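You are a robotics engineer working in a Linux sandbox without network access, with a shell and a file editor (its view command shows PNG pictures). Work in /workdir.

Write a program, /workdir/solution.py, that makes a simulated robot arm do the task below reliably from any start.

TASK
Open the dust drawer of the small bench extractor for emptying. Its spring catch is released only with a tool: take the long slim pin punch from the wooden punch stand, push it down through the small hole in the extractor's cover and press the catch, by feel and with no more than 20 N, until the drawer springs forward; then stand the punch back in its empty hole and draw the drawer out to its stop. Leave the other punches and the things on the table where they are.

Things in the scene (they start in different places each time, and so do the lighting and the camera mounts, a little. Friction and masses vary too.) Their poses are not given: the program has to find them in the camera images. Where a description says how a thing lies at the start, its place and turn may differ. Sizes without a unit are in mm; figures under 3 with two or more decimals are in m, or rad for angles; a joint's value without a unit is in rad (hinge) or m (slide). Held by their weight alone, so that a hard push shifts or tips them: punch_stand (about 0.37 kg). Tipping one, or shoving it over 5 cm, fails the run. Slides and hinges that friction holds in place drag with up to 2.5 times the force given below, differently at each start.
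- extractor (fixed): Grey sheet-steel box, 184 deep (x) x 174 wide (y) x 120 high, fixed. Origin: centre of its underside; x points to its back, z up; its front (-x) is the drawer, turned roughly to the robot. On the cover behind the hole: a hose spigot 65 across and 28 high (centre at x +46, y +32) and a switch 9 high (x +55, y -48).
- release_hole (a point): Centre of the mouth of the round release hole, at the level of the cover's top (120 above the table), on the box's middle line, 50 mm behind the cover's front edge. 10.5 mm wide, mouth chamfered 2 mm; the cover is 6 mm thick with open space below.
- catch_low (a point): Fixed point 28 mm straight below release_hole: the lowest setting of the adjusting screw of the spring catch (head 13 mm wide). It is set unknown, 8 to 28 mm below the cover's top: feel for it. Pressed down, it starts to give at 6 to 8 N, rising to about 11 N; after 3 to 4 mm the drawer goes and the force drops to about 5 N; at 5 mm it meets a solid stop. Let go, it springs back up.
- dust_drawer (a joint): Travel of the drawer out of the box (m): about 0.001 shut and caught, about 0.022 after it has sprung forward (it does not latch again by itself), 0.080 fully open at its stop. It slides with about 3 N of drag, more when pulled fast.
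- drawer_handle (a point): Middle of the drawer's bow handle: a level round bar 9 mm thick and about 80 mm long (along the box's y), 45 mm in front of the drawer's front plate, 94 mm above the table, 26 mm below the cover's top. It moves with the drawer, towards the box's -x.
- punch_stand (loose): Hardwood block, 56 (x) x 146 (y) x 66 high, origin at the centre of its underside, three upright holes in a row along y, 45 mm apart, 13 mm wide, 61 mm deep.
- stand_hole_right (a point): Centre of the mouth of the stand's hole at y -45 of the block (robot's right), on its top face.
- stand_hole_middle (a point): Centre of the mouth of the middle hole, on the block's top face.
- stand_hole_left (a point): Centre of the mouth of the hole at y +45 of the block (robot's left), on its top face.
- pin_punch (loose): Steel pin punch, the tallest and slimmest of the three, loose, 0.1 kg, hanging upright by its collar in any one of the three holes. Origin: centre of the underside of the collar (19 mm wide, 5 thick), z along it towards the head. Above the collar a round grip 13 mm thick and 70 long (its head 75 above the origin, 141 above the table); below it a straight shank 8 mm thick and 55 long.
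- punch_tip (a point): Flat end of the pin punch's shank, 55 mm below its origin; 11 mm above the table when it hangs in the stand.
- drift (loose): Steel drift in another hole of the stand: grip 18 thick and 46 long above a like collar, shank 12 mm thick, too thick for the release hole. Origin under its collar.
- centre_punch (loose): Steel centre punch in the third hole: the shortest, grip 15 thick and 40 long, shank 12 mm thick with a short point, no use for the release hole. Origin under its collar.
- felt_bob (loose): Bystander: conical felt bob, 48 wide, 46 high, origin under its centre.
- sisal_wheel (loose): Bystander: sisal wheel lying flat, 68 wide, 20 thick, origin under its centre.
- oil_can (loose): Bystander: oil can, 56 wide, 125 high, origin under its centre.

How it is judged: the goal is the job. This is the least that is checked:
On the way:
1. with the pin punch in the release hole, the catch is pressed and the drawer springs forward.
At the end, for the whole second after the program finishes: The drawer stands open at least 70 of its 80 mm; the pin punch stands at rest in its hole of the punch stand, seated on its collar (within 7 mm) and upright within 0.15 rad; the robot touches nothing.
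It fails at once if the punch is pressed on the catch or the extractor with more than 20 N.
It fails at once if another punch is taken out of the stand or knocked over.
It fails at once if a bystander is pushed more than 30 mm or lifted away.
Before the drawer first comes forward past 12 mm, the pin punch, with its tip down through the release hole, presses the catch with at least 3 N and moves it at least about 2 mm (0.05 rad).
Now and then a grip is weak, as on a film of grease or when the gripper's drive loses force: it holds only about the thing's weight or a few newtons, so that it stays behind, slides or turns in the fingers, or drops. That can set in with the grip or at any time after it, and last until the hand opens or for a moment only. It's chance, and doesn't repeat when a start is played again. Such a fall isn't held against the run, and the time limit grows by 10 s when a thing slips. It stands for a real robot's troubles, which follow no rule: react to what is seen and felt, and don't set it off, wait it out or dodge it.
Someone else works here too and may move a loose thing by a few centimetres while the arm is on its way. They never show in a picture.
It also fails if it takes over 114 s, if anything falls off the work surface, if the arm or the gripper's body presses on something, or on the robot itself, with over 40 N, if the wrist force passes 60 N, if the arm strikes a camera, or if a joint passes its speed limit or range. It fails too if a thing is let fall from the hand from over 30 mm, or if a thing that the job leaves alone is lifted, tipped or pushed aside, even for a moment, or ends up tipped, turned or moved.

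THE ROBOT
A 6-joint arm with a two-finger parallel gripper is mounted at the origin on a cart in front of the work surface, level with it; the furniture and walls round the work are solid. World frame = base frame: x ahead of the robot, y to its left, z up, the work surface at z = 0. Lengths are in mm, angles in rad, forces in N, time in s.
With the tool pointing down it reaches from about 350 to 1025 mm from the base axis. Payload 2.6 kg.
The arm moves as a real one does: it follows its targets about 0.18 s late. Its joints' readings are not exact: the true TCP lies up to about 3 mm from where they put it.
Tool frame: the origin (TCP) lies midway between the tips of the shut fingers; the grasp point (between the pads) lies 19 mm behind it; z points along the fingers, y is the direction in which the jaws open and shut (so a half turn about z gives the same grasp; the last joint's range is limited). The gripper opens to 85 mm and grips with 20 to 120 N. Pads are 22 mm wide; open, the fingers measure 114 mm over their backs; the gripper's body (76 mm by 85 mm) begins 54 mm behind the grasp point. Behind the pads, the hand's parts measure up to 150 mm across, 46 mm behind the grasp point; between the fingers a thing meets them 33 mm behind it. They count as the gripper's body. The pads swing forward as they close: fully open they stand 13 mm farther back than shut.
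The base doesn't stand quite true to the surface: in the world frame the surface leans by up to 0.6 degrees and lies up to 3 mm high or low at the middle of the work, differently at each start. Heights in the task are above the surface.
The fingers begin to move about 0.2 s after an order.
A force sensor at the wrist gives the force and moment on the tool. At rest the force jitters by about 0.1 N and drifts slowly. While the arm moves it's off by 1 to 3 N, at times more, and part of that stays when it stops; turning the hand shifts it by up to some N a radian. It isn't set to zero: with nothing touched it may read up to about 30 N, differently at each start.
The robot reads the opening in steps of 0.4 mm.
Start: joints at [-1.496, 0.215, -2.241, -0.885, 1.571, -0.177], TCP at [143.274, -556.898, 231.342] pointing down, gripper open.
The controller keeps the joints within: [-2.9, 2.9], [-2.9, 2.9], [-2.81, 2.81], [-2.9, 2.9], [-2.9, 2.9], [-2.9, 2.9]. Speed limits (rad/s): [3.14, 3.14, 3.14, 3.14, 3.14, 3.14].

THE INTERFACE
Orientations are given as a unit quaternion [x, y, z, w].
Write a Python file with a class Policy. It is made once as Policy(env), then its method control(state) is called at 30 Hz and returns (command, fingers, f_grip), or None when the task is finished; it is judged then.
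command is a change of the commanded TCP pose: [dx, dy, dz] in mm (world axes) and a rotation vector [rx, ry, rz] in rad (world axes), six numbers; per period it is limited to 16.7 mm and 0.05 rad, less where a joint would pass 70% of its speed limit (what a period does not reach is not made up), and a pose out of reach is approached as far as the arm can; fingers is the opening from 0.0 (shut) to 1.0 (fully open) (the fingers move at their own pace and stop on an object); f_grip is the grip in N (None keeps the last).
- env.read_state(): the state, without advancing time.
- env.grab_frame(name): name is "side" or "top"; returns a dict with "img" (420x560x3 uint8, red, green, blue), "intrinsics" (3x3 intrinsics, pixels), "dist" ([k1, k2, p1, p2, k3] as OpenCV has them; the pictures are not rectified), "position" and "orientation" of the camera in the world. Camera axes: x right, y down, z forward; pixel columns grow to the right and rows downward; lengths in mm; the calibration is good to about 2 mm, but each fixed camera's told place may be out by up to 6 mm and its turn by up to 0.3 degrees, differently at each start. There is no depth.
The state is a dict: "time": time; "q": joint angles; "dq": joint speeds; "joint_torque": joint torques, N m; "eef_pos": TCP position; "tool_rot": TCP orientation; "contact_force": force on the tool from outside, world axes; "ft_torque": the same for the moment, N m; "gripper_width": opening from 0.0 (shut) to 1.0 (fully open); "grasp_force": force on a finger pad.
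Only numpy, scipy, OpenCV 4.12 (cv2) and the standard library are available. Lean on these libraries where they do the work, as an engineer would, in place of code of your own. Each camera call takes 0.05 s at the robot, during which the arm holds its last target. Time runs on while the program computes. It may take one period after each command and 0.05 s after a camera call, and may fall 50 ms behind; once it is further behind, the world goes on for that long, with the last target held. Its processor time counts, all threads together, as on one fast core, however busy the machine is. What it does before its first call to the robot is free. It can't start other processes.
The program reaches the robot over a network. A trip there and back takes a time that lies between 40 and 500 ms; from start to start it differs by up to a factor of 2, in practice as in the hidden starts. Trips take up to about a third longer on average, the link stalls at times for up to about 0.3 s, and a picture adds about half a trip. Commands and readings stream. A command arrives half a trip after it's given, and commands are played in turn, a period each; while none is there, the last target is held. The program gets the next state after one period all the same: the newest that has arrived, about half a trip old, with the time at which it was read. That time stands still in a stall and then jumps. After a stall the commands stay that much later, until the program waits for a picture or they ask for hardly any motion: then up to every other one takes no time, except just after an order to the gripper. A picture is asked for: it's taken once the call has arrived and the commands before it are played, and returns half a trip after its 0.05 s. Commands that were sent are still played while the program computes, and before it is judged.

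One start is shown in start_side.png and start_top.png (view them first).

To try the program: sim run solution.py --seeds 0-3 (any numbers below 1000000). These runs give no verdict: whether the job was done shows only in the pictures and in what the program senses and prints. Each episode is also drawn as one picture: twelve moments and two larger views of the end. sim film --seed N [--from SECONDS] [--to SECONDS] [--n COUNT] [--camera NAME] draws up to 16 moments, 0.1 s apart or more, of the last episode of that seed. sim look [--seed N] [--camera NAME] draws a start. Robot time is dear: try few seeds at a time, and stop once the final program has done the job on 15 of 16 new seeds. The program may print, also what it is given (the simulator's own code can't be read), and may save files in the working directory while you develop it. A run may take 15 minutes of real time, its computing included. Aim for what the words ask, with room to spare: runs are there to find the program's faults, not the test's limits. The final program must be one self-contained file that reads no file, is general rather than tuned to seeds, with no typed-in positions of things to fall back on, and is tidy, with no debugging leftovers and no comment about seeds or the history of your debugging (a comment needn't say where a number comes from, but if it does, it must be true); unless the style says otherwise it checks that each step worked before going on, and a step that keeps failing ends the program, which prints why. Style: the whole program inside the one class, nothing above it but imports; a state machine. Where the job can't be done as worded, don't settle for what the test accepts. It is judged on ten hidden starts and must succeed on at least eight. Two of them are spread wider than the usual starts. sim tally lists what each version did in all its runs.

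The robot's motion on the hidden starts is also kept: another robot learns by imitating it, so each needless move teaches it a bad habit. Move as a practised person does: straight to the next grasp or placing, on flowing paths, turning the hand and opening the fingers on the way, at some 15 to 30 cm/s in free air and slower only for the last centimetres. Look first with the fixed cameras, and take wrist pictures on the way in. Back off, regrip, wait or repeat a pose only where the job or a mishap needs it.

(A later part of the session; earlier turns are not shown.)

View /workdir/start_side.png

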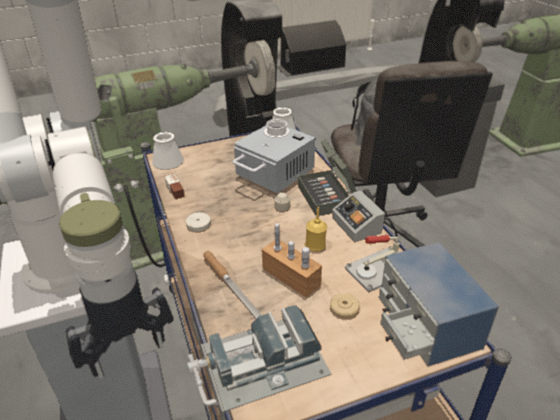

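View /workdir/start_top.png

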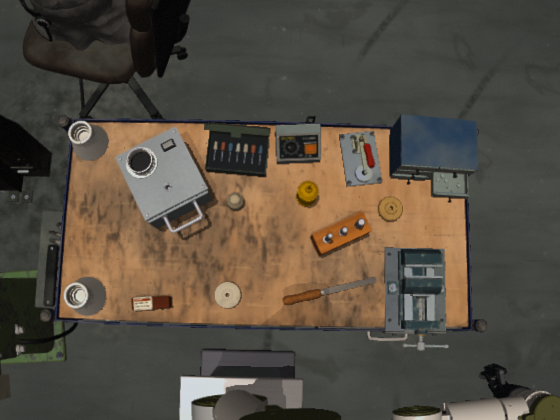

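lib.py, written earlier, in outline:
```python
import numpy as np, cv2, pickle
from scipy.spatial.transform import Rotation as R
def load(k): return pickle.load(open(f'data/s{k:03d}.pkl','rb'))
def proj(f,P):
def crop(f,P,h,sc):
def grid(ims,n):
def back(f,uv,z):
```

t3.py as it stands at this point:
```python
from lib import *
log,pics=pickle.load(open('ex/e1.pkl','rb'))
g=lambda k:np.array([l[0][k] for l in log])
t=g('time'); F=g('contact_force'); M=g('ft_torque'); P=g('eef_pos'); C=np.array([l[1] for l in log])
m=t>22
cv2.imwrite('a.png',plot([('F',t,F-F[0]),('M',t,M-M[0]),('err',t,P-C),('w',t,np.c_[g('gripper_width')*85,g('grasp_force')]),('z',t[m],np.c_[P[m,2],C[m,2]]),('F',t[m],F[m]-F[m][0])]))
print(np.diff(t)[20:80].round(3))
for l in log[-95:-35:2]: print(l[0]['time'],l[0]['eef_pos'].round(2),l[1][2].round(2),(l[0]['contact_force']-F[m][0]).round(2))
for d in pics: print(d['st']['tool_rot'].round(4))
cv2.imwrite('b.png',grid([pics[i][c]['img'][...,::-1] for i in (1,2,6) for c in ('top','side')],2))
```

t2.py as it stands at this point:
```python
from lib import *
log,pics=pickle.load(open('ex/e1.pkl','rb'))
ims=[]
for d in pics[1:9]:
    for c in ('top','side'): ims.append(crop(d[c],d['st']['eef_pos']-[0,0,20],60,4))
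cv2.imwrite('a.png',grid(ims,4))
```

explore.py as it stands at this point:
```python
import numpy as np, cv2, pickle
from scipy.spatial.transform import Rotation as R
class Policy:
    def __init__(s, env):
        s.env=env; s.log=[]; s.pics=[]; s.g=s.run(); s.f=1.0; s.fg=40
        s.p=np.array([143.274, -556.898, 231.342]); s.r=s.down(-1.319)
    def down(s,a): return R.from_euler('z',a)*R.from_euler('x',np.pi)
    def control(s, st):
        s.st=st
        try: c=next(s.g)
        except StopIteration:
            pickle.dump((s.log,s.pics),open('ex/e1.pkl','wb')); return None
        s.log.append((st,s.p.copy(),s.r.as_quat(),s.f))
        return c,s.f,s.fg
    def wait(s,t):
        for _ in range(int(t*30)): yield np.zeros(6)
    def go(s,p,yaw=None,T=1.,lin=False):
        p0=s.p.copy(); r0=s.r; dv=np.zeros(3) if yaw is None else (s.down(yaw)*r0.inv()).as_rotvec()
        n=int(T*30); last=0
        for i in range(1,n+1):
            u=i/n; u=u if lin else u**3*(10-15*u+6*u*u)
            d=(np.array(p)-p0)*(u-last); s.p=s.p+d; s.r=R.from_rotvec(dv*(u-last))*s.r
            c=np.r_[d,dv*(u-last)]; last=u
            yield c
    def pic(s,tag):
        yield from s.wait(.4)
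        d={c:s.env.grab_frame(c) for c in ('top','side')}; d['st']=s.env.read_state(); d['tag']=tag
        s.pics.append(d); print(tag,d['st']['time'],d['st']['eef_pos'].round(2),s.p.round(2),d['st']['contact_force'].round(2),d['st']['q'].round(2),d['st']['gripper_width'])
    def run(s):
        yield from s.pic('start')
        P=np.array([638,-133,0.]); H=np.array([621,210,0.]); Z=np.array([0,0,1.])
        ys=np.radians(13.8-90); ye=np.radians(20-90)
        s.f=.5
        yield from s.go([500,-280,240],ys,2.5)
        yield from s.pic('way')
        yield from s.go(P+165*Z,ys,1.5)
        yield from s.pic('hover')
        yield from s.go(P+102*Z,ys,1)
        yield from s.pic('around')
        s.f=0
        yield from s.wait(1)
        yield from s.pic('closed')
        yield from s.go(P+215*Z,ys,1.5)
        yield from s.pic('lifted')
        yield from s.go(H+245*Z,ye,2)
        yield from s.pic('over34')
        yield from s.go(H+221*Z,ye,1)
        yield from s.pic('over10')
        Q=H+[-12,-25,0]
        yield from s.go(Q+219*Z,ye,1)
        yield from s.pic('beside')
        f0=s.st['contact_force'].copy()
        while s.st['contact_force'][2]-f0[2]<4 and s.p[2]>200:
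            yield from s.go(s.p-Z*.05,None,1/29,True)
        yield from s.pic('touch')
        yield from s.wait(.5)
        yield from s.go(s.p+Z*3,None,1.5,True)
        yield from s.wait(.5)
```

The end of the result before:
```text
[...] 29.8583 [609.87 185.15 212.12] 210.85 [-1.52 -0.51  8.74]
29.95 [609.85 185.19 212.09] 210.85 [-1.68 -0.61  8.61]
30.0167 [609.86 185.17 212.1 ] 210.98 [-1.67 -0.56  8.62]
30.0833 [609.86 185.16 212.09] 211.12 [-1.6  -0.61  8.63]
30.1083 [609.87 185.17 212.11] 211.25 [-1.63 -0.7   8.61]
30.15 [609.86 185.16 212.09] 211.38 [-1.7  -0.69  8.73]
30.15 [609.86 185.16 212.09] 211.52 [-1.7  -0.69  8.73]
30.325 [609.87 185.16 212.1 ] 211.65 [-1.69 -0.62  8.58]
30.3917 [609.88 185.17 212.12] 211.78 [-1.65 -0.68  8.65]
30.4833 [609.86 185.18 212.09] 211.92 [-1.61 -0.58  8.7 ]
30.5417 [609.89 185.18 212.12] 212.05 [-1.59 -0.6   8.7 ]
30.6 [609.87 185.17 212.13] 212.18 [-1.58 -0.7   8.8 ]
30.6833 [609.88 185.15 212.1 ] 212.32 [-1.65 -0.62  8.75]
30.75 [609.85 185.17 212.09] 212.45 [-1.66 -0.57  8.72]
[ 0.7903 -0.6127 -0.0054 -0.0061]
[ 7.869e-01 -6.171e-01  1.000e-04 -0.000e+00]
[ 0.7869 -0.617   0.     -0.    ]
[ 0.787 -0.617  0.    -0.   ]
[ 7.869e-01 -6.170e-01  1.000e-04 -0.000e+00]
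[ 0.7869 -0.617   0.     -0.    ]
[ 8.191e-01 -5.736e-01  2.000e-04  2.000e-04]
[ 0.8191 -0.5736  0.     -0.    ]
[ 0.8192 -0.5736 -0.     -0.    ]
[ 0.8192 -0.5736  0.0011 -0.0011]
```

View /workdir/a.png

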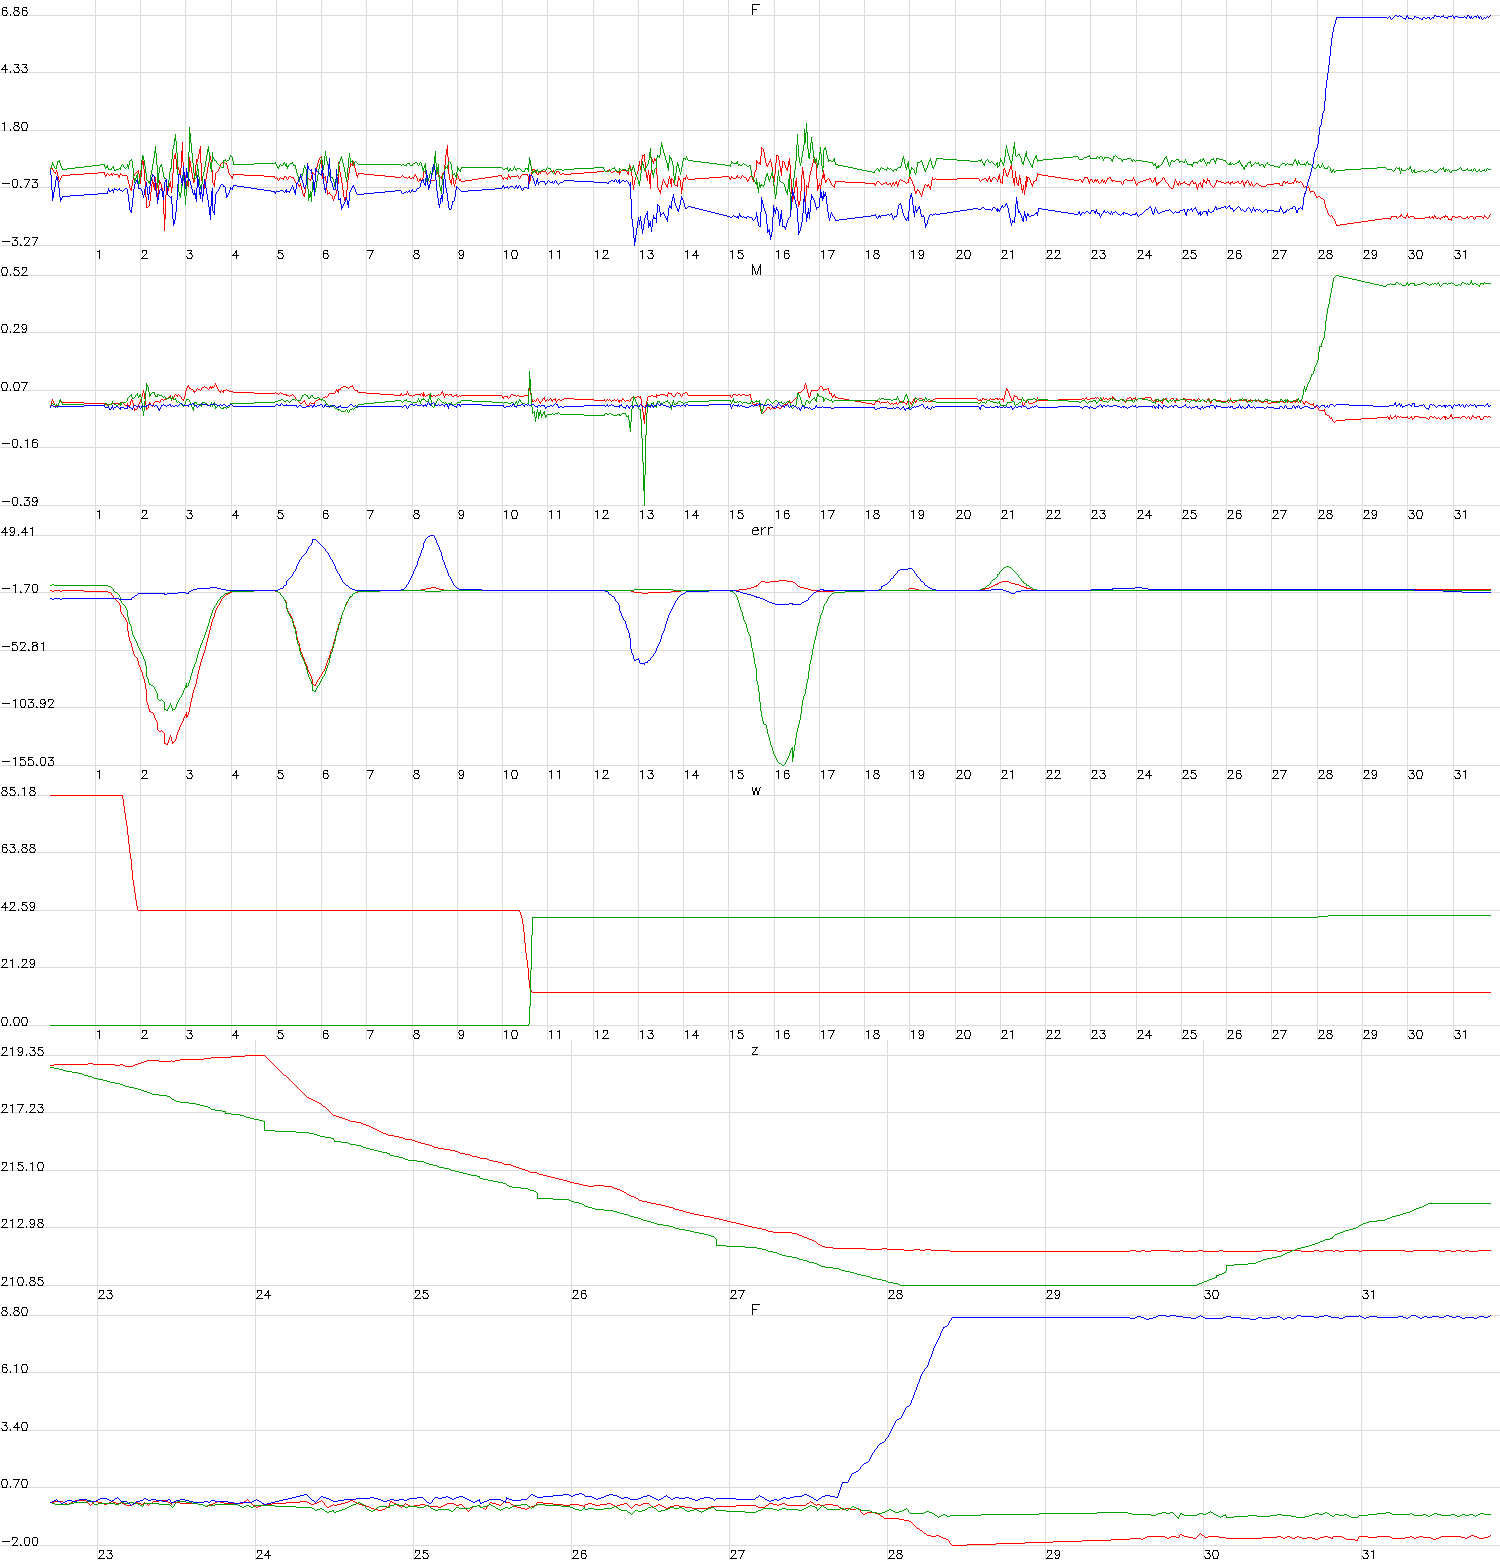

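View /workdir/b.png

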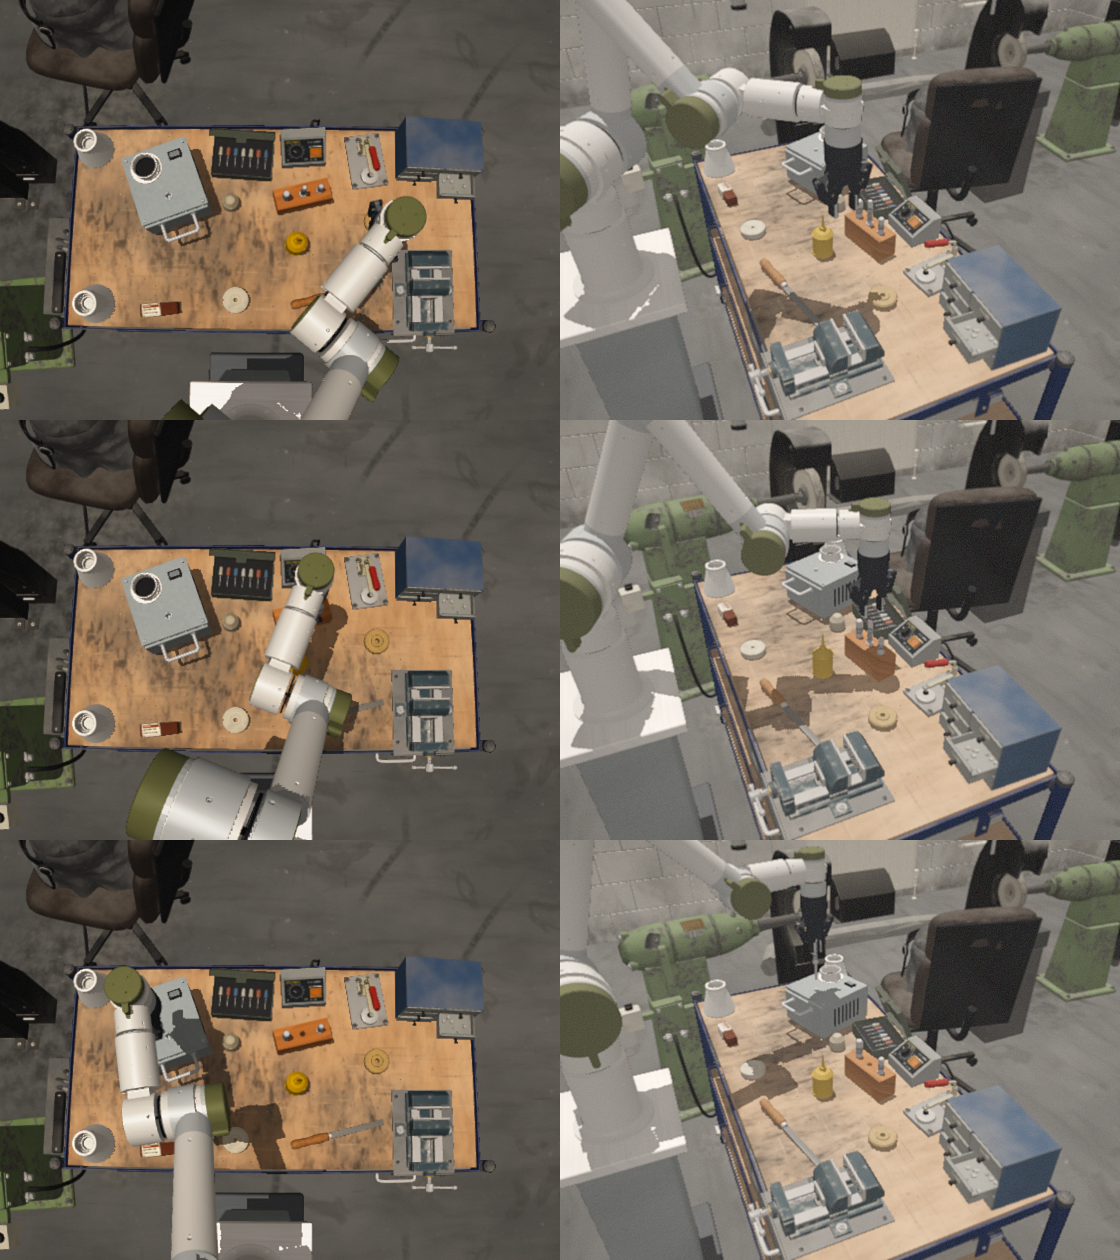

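```bash
cd /workdir; python3 - <<'E'
s=open('explore.py').read()
s=s[:s.index('    def run(s):')].replace('e1.pkl','e2.pkl')
s+='''    def run(s):
        P=np.array([638,-133,0.]); H=np.array([621,210,0.]); Z=np.array([0,0,1.])
        ys=np.radians(13.8-90); ye=np.radians(20-90)
        s.f=.5
        yield from s.go(P+175*Z,ys,3)
        yield from s.go(P+102*Z,ys,1)
        yield from s.wait(.3)
        s.f=0
        yield from s.wait(.8)
        yield from s.go(P+225*Z,ys,1)
        yield from s.go(H+240*Z,ye,2)
        yield from s.go(H+225*Z,ye,.6)
        yield from s.wait(1)
        print('steps',s.st['time'])
        for d in ([2,0,0],[-2,0,0],[0,2,0],[0,-2,0],[0,0,2],[0,0,-2]):
            yield from s.go(s.p+d,None,.3)
            yield from s.wait(1.7)
        yield from s.go(H+218*Z,ye,.6)
        yield from s.pic('over')
        f0=s.st['contact_force'].copy()
        top=0
        while s.p[2]>172:
            f=s.st['contact_force'][2]-f0[2]; top=max(top,f)
            if f>13 or (top>8 and f<top-3): break
            yield from s.go(s.p-Z*(.1 if f<3 else .06),None,1/29,True)
        yield from s.wait(1)
        yield from s.pic('touch')
        yield from s.go(s.p+Z*50,None,2)
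        yield from s.pic('out')
'''
open('explore.py','w').write(s)
E
sim run explore.py --seeds 0
cat > t3.py <<'E'
from lib import *
log,pics=pickle.load(open('ex/e2.pkl','rb'))
g=lambda k:np.array([l[0][k] for l in log])
t=g('time'); F=g('contact_force'); M=g('ft_torque'); P=g('eef_pos'); C=np.array([l[1] for l in log]); Q=g('q'); T=g('joint_torque')
m=(t>9.5)&(t<22); n=t>22
cv2.imwrite('a.png',plot([('P',t[m],P[m]-[621,210,225]),('C',t[m],C[m]-[621,210,225]),('q',t[m],1000*(Q[m]-Q[m][0])[:,:4]),('tau',t[m],(T[m]-T[m][0])[:,:4]),('z',t[n],np.c_[P[n,2],C[n,2]]),('xy',t[n],(P-C)[n,:2]),('F',t[n],F[n]-F[n][0])],H=230))
E
python3 t3.py
```

View /workdir/a.png

```text
seed 0: ran (33.98 s)
  peaks (forces smoothed over 0.04 s; joint_speed as a share of its limit): {'wrist_N': 14.42, 'joint_speed': 0.25}
  printed:
    steps 9.575
    over 23.4167 [621.03 210.01 218.04] [621. 210. 218.] [  7.    15.15 -26.45] [ 0.17  0.38 -2.04 -0.85  1.57  1.39] 0.1412646370023419
    touch 29.225 [623.45 210.47 212.3 ] [621.   210.   208.64] [  4.18  14.23 -11.23] [ 0.17  0.4  -2.04 -0.88  1.57  1.39] 0.1412646370023419
    out 32.5667 [621.01 210.   258.64] [621.   210.   258.64] [  6.97  15.12 -26.53] [ 0.17  0.31 -2.   -0.74  1.57  1.39] 0.1412646370023419
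seed 0 drawn, picture: /workdir/pics/film_18_0.png
1 run
```

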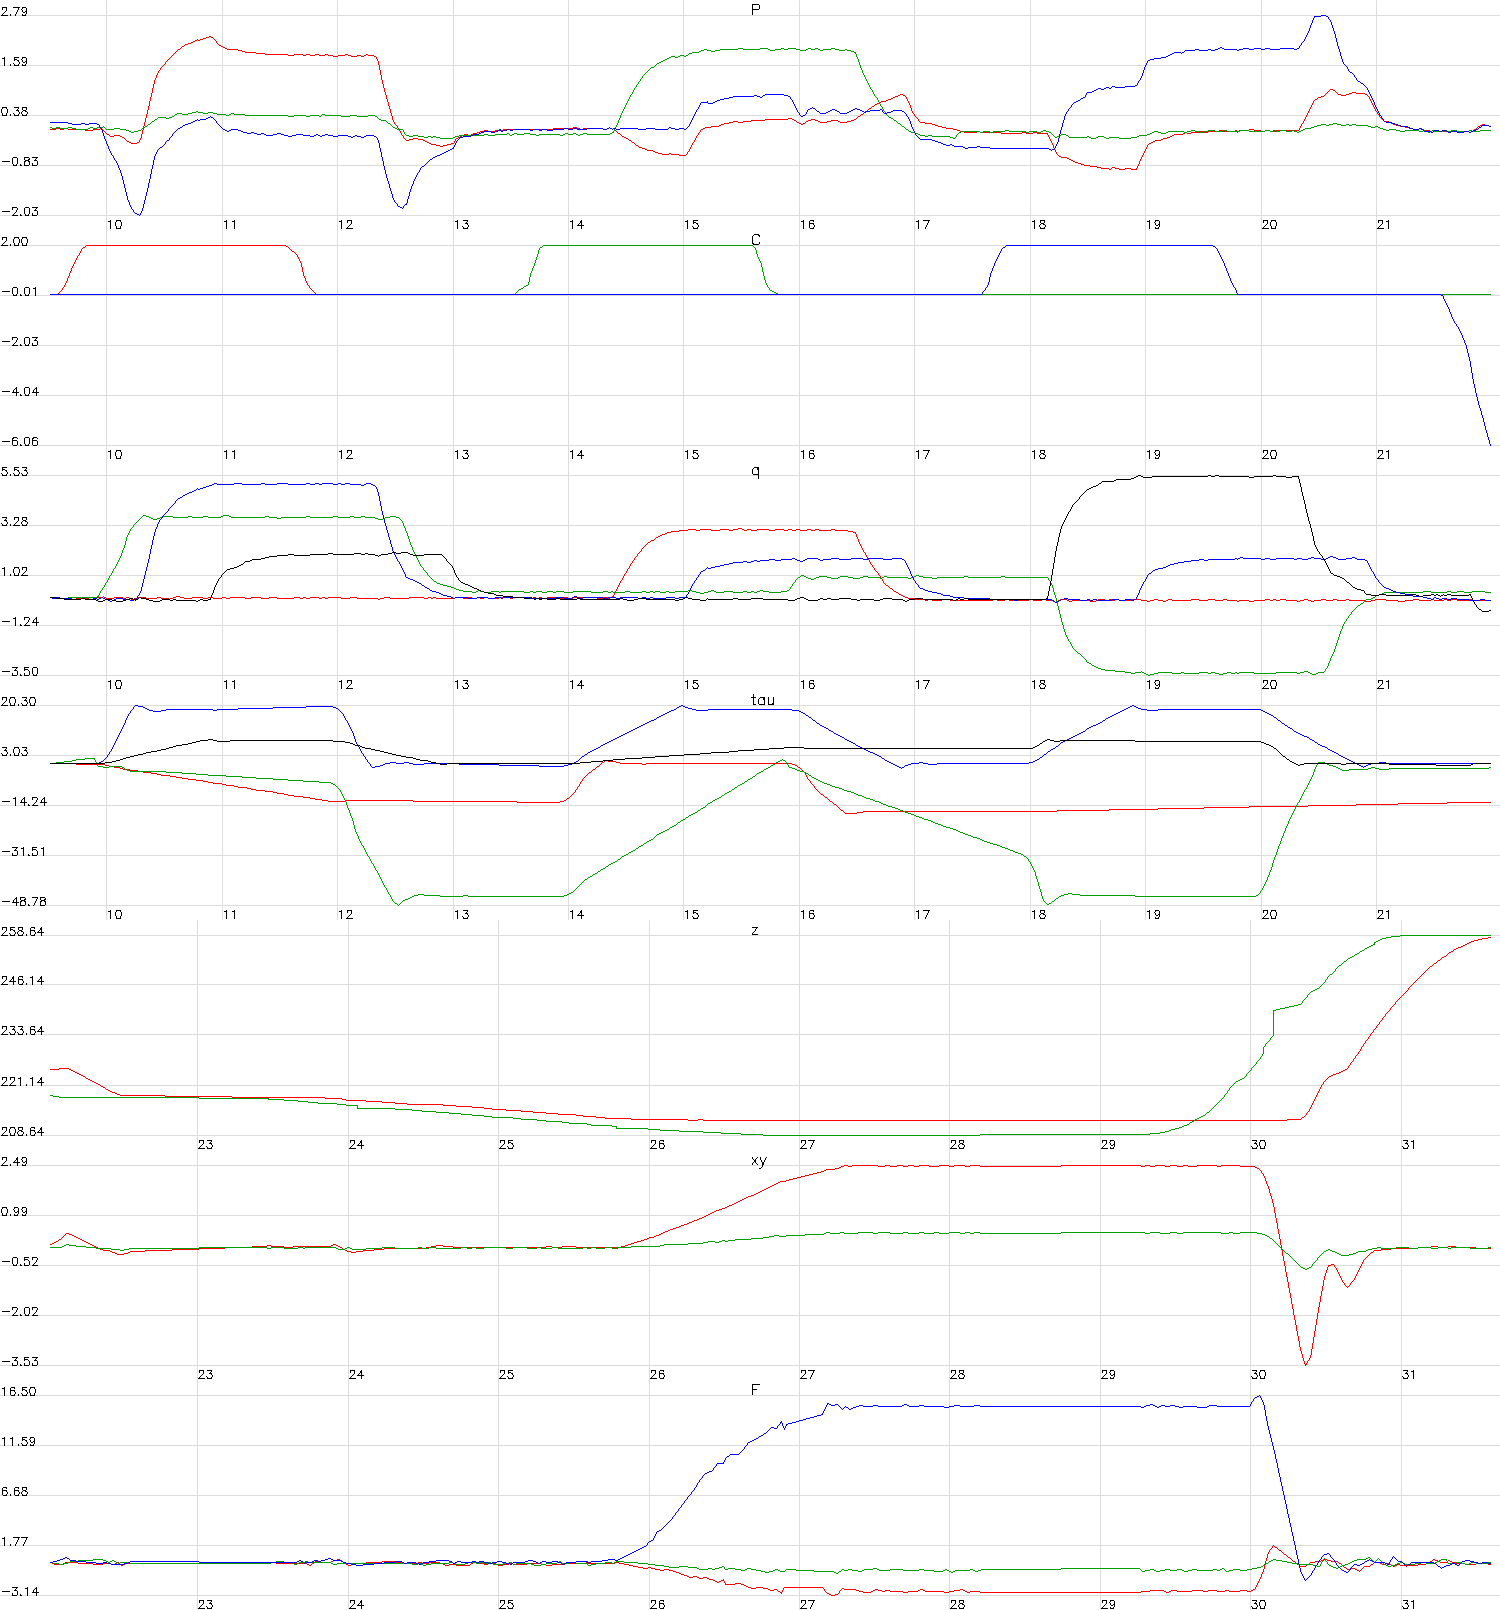

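```bash
cd /workdir; cat > t2.py <<'E'
from lib import *
log,pics=pickle.load(open('ex/e1.pkl','rb'))
ims=[]
for i in (0,1,2,6):
    d=pics[i]
    for c in ('top','side'):
        f=d[c]; p=d['st']['eef_pos']; z=R.from_quat(d['st']['tool_rot']).apply([0,0,1])
        im=crop(f,p-z*320,45,5).copy(); o=proj(f,p-z*320).round()-45
        for L in (300,320,340,360):
            q=(proj(f,p-z*L)-o+.5)*5-.5; cv2.circle(im,tuple(int(v) for v in q),2,(0,0,255),-1)
        ims.append(im)
cv2.imwrite('a.png',grid(ims,4))
for d in pics: print(d['side']['img'][250:400,480:550].mean((0,1)),d['top']['img'][20:100,200:400].mean((0,1)), (d['side']['img'][250:400,480:550].astype(float)-pics[0]['side']['img'][250:400,480:550]).std(),d['side']['position'])
E
python3 t2.py
```

View /workdir/a.png

```text
[120.55038095 118.39904762 116.12390476] [87.91      83.6430625 77.288625 ] 0.0 [  168.7076426  -1073.92561325   848.96075017]
[118.22       116.07380952 113.79819048] [86.6259375 82.4101875 76.1373125] 3.139808138467139 [  168.7076426  -1073.92561325   848.96075017]
[118.55571429 116.40371429 114.13190476] [87.6326875 83.3803125 77.0419375] 3.168965912151936 [  168.7076426  -1073.92561325   848.96075017]
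[119.85980952 117.68961905 115.40571429] [87.476375  83.2195625 76.8970625] 3.1069580993134416 [  168.7076426  -1073.92561325   848.96075017]
[119.69752381 117.51695238 115.24133333] [87.4830625 83.223875  76.902125 ] 3.1268118144450083 [  168.7076426  -1073.92561325   848.96075017]
[119.61095238 117.45180952 115.18152381] [86.9374375 82.7119375 76.4144375] 3.136223153159659 [  168.7076426  -1073.92561325   848.96075017]
[120.44314286 118.27409524 116.00057143] [89.575125  85.2294375 78.7766875] 3.141522277207497 [  168.7076426  -1073.92561325   848.96075017]
[120.47409524 118.3007619  116.01942857] [89.70275   85.345625  78.8864375] 3.1556624011804932 [  168.7076426  -1073.92561325   848.96075017]
[120.67028571 118.48752381 116.20380952] [89.550375  85.2021875 78.7406875] 3.114085356886886 [  168.7076426  -1073.92561325   848.96075017]
[120.54895238 118.36371429 116.09361905] [89.5691875 85.22175   78.7731875] 3.1277471285698826 [  168.7076426  -1073.92561325   848.96075017]
```

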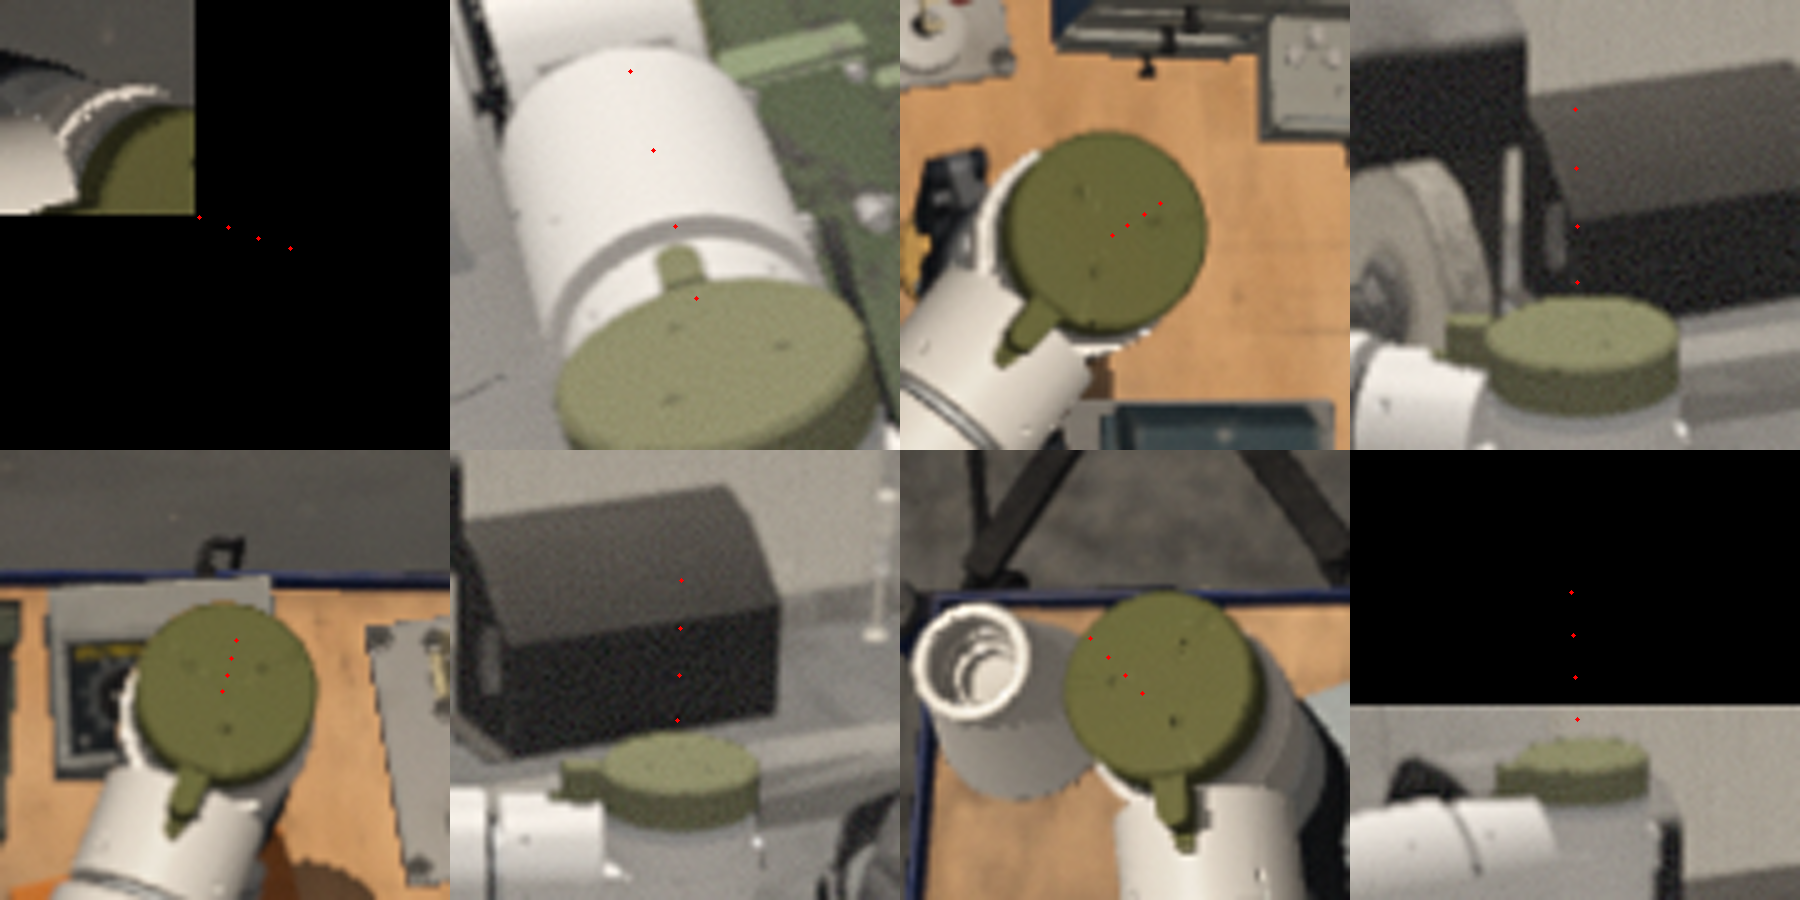

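```bash
cd /workdir; cat > vis.py <<'E'
import numpy as np, cv2
from scipy.spatial.transform import Rotation
class V:
    def wrap(self,f):
        f=dict(f); f['rot']=Rotation.from_quat(f['orientation']).as_matrix(); f['rgb']=f['img'].astype(np.float32); return f
    @staticmethod
    def project(frame, points):
        local = (np.asarray(points, float) - frame["position"]) @ frame["rot"]
        xy = local[..., :2] / local[..., 2:]
        k1,k2,_,_,k3=frame['dist']
        r2 = (xy * xy).sum(-1, keepdims=True)
        k = frame["intrinsics"]
        return xy * (1 + r2*(k1+r2*(k2+r2*k3))) * k[[0, 1], [0, 1]] + k[:2, 2]
    @staticmethod
    def on_plane(frame, pixel, z):
        xy = cv2.undistortPoints(np.reshape(pixel, (1, 1, 2)).astype(float), frame["intrinsics"], frame["dist"])
        ray = frame["rot"] @ np.append(xy, 1.0)
        return frame["position"] + ray * (z - frame["position"][2]) / ray[2]
    @staticmethod
    def place(pose, points):
        c, s = np.cos(pose[2]), np.sin(pose[2])
        return np.asarray(points, float) @ [[c, s, 0], [-s, c, 0], [0, 0, 1]] + [pose[0], pose[1], 0]
    @staticmethod
    def sample(image, uv):
        uv=uv.astype(np.float32)
        return cv2.remap(image, uv, None, cv2.INTER_LINEAR, borderMode=cv2.BORDER_REPLICATE)
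    def plan_view(self, frame, z, step):
        x, y = np.meshgrid(np.arange(300,960,step), np.arange(-560,560,step), indexing='ij')
        pts=np.dstack([x,y,np.full(x.shape,z)])
        return self.sample(frame['rgb'], self.project(frame,pts)), pts
    def tint(self,rgb,ch):
        return np.log((rgb[...,0]+8)/(rgb[...,ch]+8))
    def match(self,score,pts,shape,half,yaws):
        step=pts[1,0,0]-pts[0,0,0]; n=int(half/step)
        x,y=np.mgrid[-n:n+1,-n:n+1]*step
        best=(-9,)
        for a in yaws:
            t=shape(x*np.cos(a)+y*np.sin(a),y*np.cos(a)-x*np.sin(a))
            r=sum(cv2.filter2D(s,-1,k.astype(np.float32)) for s,k in zip(score,t))
            i=np.unravel_index(r.argmax(),r.shape)
            if r[i]>best[0]: best=(r[i],np.array([*pts[i][:2],a]))
        return best
    def find_extractor(self,f):
        rgb,pts=self.plan_view(f,120,6.)
        t=self.tint(rgb,2); wood=np.percentile(t,65)
        grey=np.clip((wood-t)/.45,0,1).astype(np.float32)
        lum=rgb.mean(2); dark=np.clip(1.6-lum/(0.35*np.percentile(lum,70)),0,1).astype(np.float32)
        def shape(x,y):
            out=np.maximum(abs(x)-92,abs(y)-87); r=np.hypot(x-52,y-38)
            cover=(out<0)&(r>36); ring=(out>0)&(out<24); bore=r<22
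            return cover/cover.sum()-ring/ring.sum(), .5*bore/bore.sum()-1.*cover/cover.sum()
        return self.match((grey,dark),pts,shape,150,np.radians(np.arange(-50,81,5)))
    def find_stand(self,f):
        rgb,pts=self.plan_view(f,66,5.)
        t=self.tint(rgb,1); wood=np.percentile(t,65)
        red=np.clip((t-wood)/.15,0,1).astype(np.float32)
        def shape(x,y):
            out=np.maximum(abs(x)-28,abs(y)-73); top=(out<0); ring=(out>0)&(out<16)
            return [top/top.sum()-ring/ring.sum()]
        return self.match((red,),pts,shape,100,np.radians(np.arange(-88,90,8)))
    def fit_edges(self, frame, image, outline, x0, spread, reaches):
        """outline(x) -> world points and neighbours along the edge"""
        x=np.array(x0,float); spread=np.array(spread,float)
        for reach in reaches:
            uv=outline(x); along=uv[1]-uv[0]; uv=uv[0]
            along/=np.linalg.norm(along,axis=1,keepdims=True); normal=along@[[0,1],[-1,0]]
            s=np.arange(-reach-1,reach+1.01,.25)
            g=uv[:,None]+s[:,None]*normal[:,None]
            prof=sum(self.sample(image,g+k*along[:,None]) for k in (-.7,0,.7))/3
            d=prof[:,:-4]-prof[:,4:]
            d=np.linalg.norm(d,axis=2) if d.ndim==3 else np.maximum(d,0)
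            s=s[2:-2]
            k=(d*np.exp(-.5*(s/reach)**2)).argmax(1); top=d[np.arange(len(d)),k]
            w=np.maximum(d-.5*top[:,None],0)*(abs(s-s[k][:,None])<1.3)
            off=(w*s).sum(1)/(w.sum(1)+1e-9)
            h,wd=image.shape[:2]
            good=np.clip(top/(.6*np.median(top)+1e-6),0,1)**2*((uv>3)&(uv<[wd-4,h-4])).all(1)
            J=np.stack([((outline(x+e*.01)[0]-uv)*normal).sum(1)*100 for e in np.diag(spread)],1)
            u0=(x-x0)/spread; u=np.zeros(len(x))
            for sc in (reach,reach/2,reach/3,.35):
                w=good/(1+((off-J@u)/sc)**2)/.5**2
                A=J.T@(J*w[:,None])+np.eye(len(x))
                u=np.linalg.solve(A,J.T@(w*off)-u0)
            x=x+u*spread
        res=off-J@u
        self.dbg=(uv+normal*off[:,None],res,good)
        return x,float(np.mean((abs(res)<.6)*good))
    @staticmethod
    def segments(lines,step):
        a=[];b=[]
        for p,q in lines:
            p,q=np.array(p,float),np.array(q,float); L=np.linalg.norm(q-p); d=(q-p)/L
            s=np.arange(6,L-5,step); s+=(L-s[0]-s[-1])/2
            a.append(p+s[:,None]*d); b.append(a[-1]+d)
        return np.array([np.vstack(a),np.vstack(b)])
    def box_outline(self,frame,pose,hx,hy,h):
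        c=np.array([[x,y,z] for x in (-hx,hx) for y in (-hy,hy) for z in (0,h)],float)
        hull=cv2.convexHull(self.project(frame,self.place(pose,c)).astype(np.float32),clockwise=True,returnPoints=False)[:,0]
        return [(c[i],c[j]) for i,j in zip(hull,np.roll(hull,-1))]
    def chroma(self,frame,centre,ch):
        u,v=self.project(frame,centre).astype(int)
        roi=frame['rgb'][max(v-45,0):v+45,max(u-45,0):u+45]
        t=roi[...,0]/(roi[...,ch]+1)
        return frame['rgb'][...,0]-frame['wood']*frame['rgb'][...,ch]
E
cat > t4.py <<'E'
from lib import *
from vis import V
import time
v=V(); acc={'top':[], 'side':[]}; ims=[]; out=[]
for k in range(16):
    d=load(k); T=v.wrap(d['top']); S=v.wrap(d['side'])
    t0=time.process_time(); se,e=v.find_extractor(T); t1=time.process_time(); ss,s=v.find_stand(T); t2=time.process_time()
    c=[[92,87,120],[92,-87,120],[-92,-87,120],[-92,87,120]]
    E=v.segments([(c[i],c[(i+1)%4]) for i in range(4)],5)
    e1,q1=v.fit_edges(T,T['rgb'],lambda x:v.project(T,v.place(x,E)),e,[10,10,.1],(4,3,2,1.5))
    t3=time.process_time()
    e2,q2=v.fit_edges(S,S['rgb'],lambda x:v.project(S,v.place([*x,e1[2]],E)),e1[:2],[20,20],(5,4,3,2,1.5))
    print(k,f'{se:.2f} {ss:.2f}',e.round(2),s.round(2),e1.round(2),f'{q1:.2f}',(e2-e1[:2]).round(1),f'{q2:.2f}  {t1-t0:.3f} {t2-t1:.3f} {t3-t2:.3f}')
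    x,y=np.meshgrid(np.arange(120,-170,-.5),np.arange(120,-120,-.5),indexing='ij'); P=np.dstack([x,y,x*0+120])
    acc['top'].append(v.sample(T['rgb'],v.project(T,v.place(e1,P))))
    acc['side'].append(v.sample(S['rgb'],v.project(S,v.place([*e2,e1[2]],P))))
    out.append((e1,e2,s))
pickle.dump(out,open('ex/poses.pkl','wb'))
ims=[]
for c in acc:
    for im in [np.mean(acc[c],0)]+acc[c][:3]:
        im=im.astype(np.uint8)[...,::-1].copy()
        cv2.rectangle(im,(66,56),(414,424),(0,0,255),1); cv2.circle(im,(240,324),1,(0,0,255)); ims.append(im)
cv2.imwrite('a.png',grid(ims,4))
E
python3 t4.py
```

View /workdir/a.png

```text
0 1.12 0.63 [648.  280.    0.7] [ 4.85e+02 -1.70e+02  2.80e-01] [645.36 280.76   0.68] 0.78 [  7.9 -15.5] 0.75  0.170 0.131 0.013
1 1.15 0.43 [6.66e+02 2.20e+02 3.50e-01] [ 6.35e+02 -1.30e+02  1.40e-01] [6.652e+02 2.221e+02 3.600e-01] 0.88 [-8.1  2.3] 0.66  0.162 0.123 0.011
2 1.06 0.42 [6.48e+02 2.26e+02 4.40e-01] [ 6.0e+02 -1.6e+02 -1.4e-01] [6.4237e+02 2.2591e+02 3.8000e-01] 0.81 [-3.1 10.8] 0.51  0.160 0.129 0.011
3 1.04 0.58 [6.24e+02 2.14e+02 5.20e-01] [ 5.50e+02 -1.85e+02  4.20e-01] [6.2075e+02 2.1224e+02 5.6000e-01] 0.76 [ 2.2 -6.5] 0.67  0.162 0.129 0.012
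4 1.09 0.63 [6.72e+02 2.38e+02 3.50e-01] [ 4.85e+02 -1.40e+02  4.20e-01] [6.6408e+02 2.3756e+02 3.7000e-01] 0.76 [ 1.5 -0. ] 0.64  0.143 0.111 0.011
5 1.11 0.51 [6.66e+02 2.20e+02 5.20e-01] [ 5.5e+02 -3.5e+01  4.2e-01] [6.5983e+02 2.1745e+02 5.9000e-01] 0.82 [-1.7  8.1] 0.52  0.178 0.149 0.011
6 1.04 0.46 [6.54e+02 2.26e+02 5.20e-01] [ 6.05e+02 -1.25e+02  4.20e-01] [6.5473e+02 2.2747e+02 4.8000e-01] 1.00 [-3.1  4.2] 0.50  0.142 0.097 0.008
7 1.14 0.52 [6.42e+02 2.74e+02 6.10e-01] [ 4.95e+02 -6.00e+01 -1.40e-01] [6.4088e+02 2.7742e+02 6.3000e-01] 0.97 [ -0.6 -12.4] 0.76  0.154 0.130 0.012
8 1.06 0.48 [6.60e+02 2.74e+02 4.40e-01] [ 6.20e+02 -1.65e+02  4.20e-01] [6.5994e+02 2.7353e+02 4.3000e-01] 0.90 [-6.  7.] 0.56  0.157 0.104 0.013
9 1.02 0.61 [6.84e+02 2.26e+02 6.10e-01] [ 4.65e+02 -4.00e+01 -1.40e-01] [6.8102e+02 2.2518e+02 6.2000e-01] 0.97 [-16.   -2.1] 0.74  0.166 0.134 0.013
10 1.01 0.59 [6.78e+02 2.20e+02 3.50e-01] [ 5.15e+02 -5.00e+00  1.40e-01] [6.8058e+02 2.1852e+02 4.0000e-01] 0.90 [-1.4 12.3] 0.67  0.169 0.127 0.012
11 1.19 0.47 [6.18e+02 2.38e+02 3.50e-01] [ 6.2e+02 -1.1e+02  5.6e-01] [6.1940e+02 2.3858e+02 3.6000e-01] 0.98 [7.2 5.9] 0.72  0.157 0.130 0.011
12 1.13 0.55 [6.36e+02 2.80e+02 4.40e-01] [ 5.85e+02 -3.00e+01  5.60e-01] [6.2665e+02 2.7557e+02 4.1000e-01] 0.75 [-1.2  1.4] 0.77  0.160 0.125 0.012
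13 0.88 0.57 [6.78e+02 2.68e+02 4.40e-01] [530.   -40.     0.56] [6.7735e+02 2.7056e+02 4.4000e-01] 0.61 [-6.3 -0.9] 0.64  0.135 0.120 0.013
14 1.11 0.50 [6.66e+02 2.38e+02 6.10e-01] [ 5.40e+02 -1.25e+02  1.40e-01] [6.6343e+02 2.3418e+02 6.6000e-01] 0.78 [-11.3 -20.1] 0.68  0.155 0.114 0.012
15 0.92 0.61 [6.60e+02 2.68e+02 3.50e-01] [ 4.4e+02 -9.0e+01  1.4e-01] [6.5132e+02 2.6438e+02 3.6000e-01] 0.72 [ 7. -5.] 0.80  0.157 0.126 0.013
```

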